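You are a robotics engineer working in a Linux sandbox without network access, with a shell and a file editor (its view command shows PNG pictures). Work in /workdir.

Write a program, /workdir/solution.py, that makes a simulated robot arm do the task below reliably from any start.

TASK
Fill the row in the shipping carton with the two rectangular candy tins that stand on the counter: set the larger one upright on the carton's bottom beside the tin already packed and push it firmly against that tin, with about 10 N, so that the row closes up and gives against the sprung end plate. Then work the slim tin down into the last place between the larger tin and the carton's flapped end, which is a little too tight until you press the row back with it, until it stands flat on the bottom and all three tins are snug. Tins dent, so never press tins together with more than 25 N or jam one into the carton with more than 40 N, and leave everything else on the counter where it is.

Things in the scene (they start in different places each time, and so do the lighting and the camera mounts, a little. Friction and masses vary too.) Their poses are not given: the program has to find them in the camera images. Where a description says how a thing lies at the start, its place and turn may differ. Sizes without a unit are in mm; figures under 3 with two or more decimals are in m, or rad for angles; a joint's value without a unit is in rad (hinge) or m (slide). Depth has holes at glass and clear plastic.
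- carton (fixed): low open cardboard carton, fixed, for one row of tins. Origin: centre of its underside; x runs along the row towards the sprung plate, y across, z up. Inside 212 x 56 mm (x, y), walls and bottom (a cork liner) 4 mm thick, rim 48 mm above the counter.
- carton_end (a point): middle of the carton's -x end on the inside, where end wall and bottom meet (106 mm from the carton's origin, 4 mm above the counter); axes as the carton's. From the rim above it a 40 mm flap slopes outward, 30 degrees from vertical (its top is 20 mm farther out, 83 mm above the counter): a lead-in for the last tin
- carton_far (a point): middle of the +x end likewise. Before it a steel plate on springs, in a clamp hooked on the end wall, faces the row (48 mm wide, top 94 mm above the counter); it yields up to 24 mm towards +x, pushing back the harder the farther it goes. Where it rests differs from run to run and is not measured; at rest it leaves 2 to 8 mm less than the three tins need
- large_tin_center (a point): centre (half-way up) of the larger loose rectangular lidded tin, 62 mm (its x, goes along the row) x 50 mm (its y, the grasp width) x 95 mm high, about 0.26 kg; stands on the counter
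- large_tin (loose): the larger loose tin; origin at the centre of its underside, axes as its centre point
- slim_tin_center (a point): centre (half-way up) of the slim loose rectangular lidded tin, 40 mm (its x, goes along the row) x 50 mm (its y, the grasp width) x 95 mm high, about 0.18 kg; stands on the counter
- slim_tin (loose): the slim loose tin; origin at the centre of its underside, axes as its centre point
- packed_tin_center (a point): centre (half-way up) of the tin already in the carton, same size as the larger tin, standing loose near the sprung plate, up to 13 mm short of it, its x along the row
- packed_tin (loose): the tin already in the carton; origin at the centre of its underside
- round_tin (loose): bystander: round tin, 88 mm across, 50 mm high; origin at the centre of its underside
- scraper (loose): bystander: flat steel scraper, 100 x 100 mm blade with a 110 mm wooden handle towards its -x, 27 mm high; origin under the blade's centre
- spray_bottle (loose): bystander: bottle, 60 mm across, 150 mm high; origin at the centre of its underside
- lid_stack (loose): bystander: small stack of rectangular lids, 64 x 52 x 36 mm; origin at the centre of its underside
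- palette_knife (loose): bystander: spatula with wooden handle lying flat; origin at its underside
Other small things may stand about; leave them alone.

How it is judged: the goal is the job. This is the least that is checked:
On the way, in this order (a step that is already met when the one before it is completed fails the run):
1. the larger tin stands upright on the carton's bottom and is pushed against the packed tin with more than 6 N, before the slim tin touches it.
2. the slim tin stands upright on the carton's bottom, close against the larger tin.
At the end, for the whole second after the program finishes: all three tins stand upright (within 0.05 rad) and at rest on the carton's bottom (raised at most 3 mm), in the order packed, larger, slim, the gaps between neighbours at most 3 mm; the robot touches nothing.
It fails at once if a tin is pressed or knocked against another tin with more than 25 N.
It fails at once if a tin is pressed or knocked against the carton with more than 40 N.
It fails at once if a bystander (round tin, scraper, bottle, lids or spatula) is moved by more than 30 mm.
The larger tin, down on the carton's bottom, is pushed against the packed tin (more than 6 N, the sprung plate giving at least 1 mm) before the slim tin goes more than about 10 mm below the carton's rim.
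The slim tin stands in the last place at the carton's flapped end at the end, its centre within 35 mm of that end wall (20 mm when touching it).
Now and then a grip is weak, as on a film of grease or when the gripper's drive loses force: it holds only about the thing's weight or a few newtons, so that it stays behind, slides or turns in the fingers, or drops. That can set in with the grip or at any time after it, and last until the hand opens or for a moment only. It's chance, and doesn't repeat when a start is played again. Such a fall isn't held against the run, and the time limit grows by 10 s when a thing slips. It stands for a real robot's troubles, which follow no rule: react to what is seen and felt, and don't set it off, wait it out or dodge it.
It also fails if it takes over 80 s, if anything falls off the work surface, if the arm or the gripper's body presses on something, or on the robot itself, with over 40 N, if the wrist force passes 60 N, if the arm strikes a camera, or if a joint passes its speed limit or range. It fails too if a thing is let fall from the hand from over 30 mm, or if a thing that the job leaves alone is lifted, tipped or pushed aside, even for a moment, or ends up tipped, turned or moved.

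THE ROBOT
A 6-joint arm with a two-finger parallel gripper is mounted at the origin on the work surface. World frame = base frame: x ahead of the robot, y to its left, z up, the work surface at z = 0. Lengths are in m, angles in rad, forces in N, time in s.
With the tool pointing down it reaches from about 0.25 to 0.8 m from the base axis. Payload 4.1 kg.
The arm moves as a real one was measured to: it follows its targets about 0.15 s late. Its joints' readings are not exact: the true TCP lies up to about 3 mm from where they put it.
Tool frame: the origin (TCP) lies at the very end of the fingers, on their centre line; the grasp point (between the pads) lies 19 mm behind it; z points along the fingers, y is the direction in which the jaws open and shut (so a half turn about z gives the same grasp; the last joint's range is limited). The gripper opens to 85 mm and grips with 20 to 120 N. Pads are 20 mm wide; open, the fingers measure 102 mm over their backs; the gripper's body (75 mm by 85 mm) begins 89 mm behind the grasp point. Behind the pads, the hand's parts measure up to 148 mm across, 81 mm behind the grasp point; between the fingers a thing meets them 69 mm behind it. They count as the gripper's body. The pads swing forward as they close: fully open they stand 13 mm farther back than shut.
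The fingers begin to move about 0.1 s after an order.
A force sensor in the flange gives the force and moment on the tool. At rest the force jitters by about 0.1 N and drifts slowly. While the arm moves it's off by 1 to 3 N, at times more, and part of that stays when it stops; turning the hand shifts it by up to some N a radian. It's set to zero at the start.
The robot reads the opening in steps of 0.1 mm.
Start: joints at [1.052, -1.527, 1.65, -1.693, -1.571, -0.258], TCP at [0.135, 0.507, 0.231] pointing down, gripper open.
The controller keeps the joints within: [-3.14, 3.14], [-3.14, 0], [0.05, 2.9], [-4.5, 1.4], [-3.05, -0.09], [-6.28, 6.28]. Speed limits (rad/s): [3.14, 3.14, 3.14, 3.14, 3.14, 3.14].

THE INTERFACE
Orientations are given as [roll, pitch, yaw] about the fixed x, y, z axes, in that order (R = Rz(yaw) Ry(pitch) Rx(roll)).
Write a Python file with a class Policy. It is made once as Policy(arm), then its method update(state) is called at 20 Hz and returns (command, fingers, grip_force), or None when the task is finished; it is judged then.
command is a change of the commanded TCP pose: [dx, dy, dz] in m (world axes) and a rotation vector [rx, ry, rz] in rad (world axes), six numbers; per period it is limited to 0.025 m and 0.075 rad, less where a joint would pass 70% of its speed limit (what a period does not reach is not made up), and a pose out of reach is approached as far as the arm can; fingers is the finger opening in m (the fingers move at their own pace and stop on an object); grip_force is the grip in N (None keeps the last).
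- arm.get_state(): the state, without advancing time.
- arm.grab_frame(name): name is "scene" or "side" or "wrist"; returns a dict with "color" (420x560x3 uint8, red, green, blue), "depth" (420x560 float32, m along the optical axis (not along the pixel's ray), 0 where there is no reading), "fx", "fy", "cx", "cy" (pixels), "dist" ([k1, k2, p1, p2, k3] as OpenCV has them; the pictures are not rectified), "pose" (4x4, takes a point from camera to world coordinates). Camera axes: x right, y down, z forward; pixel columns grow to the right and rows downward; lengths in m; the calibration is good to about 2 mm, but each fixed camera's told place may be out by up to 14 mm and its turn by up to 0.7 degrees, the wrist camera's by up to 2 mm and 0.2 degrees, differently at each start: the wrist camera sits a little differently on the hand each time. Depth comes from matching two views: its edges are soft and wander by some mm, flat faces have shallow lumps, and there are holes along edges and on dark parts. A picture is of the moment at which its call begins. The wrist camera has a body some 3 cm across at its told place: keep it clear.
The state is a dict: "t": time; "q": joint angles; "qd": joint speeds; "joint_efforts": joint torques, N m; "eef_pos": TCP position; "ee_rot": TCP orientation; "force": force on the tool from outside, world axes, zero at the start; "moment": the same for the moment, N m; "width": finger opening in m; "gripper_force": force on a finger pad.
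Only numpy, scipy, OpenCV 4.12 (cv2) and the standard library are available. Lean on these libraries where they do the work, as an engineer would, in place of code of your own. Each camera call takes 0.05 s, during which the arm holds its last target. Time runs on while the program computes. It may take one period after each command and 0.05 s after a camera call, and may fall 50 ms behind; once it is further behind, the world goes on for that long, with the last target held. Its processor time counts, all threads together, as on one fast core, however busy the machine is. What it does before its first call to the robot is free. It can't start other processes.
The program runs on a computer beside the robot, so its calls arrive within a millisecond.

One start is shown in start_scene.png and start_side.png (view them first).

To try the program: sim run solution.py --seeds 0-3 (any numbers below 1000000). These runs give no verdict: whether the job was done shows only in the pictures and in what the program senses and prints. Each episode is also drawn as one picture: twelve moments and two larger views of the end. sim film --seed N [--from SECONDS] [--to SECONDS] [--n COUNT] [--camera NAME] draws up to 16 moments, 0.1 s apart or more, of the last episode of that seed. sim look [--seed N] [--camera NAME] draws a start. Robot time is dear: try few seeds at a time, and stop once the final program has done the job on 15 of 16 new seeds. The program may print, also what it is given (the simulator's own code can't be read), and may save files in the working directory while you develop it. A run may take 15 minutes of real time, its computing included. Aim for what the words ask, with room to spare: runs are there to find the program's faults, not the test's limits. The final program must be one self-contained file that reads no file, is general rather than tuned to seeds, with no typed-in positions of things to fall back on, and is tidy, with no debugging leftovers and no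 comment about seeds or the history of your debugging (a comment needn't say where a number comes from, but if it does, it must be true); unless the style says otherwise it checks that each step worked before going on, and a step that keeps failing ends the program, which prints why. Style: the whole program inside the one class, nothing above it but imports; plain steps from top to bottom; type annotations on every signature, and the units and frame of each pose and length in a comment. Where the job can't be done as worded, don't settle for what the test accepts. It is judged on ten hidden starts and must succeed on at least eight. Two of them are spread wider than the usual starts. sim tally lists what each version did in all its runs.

View /workdir/start_scene.png

View /workdir/start_side.png

```bash
cd /workdir; ls -la; sim --help; sim run --help; sim look --help; sim film --help; python3 -V; nproc
```

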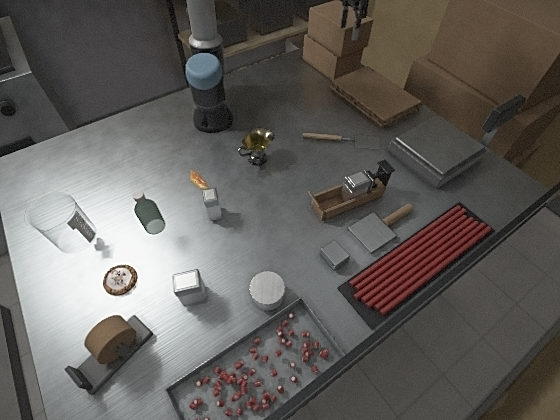

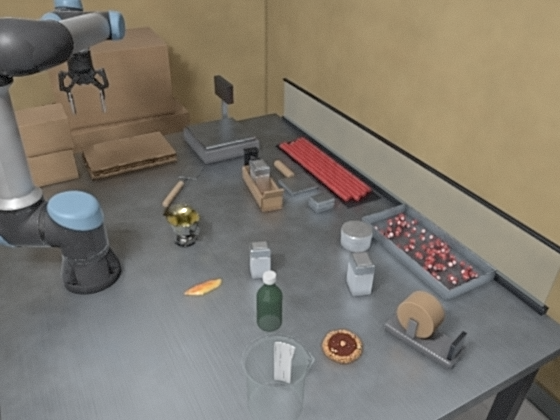

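```text
total 688
drwxr-xr-x  3 agent agent   4096 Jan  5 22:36 .
drwxr-xr-x 23 root  root    4096 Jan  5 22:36 ..
drwxr-xr-x  2 agent agent   4096 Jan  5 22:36 pics
-rw-r--r--  1 agent agent 363809 Jan  1  1970 start_scene.png
-rw-r--r--  1 agent agent 325462 Jan  1  1970 start_side.png
usage: sim [-h] {run,look,film,tally} ...

positional arguments:
  {run,look,film,tally}

options:
  -h, --help            show this help message and exit
usage: sim run [-h] [--seeds SEEDS] [--film] program

positional arguments:
  program

options:
  -h, --help     show this help message and exit
  --seeds SEEDS
  --film
usage: sim look [-h] [--seed SEED] [--camera CAMERA]

options:
  -h, --help       show this help message and exit
  --seed SEED
  --camera CAMERA
usage: sim film [-h] [--seed SEED] [--from START] [--to STOP] [--n N]
                [--camera CAMERA]

options:
  -h, --help       show this help message and exit
  --seed SEED
  --from START
  --to STOP
  --n N
  --camera CAMERA
Python 3.13.15
4
```

```bash
cd /workdir; for s in 1 2 3 4 5 6; do sim look --seed $s --camera scene; done; sim look --seed 1 --camera wrist; ls pics; python3 -c "import matplotlib; print(matplotlib.__version__)"; pip list 2>/dev/null
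```

```text
picture: /workdir/pics/look_1.png
picture: /workdir/pics/look_2.png
picture: /workdir/pics/look_3.png
picture: /workdir/pics/look_4.png
picture: /workdir/pics/look_5.png
picture: /workdir/pics/look_6.png
picture: /workdir/pics/look_7.png
look_1.png
look_2.png
look_3.png
look_4.png
look_5.png
look_6.png
look_7.png
Traceback (most recent call last):
  File "<string>", line 1, in <module>
    import matplotlib; print(matplotlib.__version__)
    ^^^^^^^^^^^^^^^^^
ModuleNotFoundError: No module named 'matplotlib'
```

```bash
cd /workdir; python3 -c "
import cv2,numpy as np
im=[cv2.imread(f'pics/look_{i}.png') for i in range(1,8)]
print([i.shape for i in im])
cv2.imwrite('m.png',np.vstack([np.hstack(im[0:3]),np.hstack(im[3:6])]))"
```

View /workdir/m.png

View /workdir/pics/look_7.png

```text
[(420, 560, 3), (420, 560, 3), (420, 560, 3), (420, 560, 3), (420, 560, 3), (420, 560, 3), (420, 560, 3)]
```

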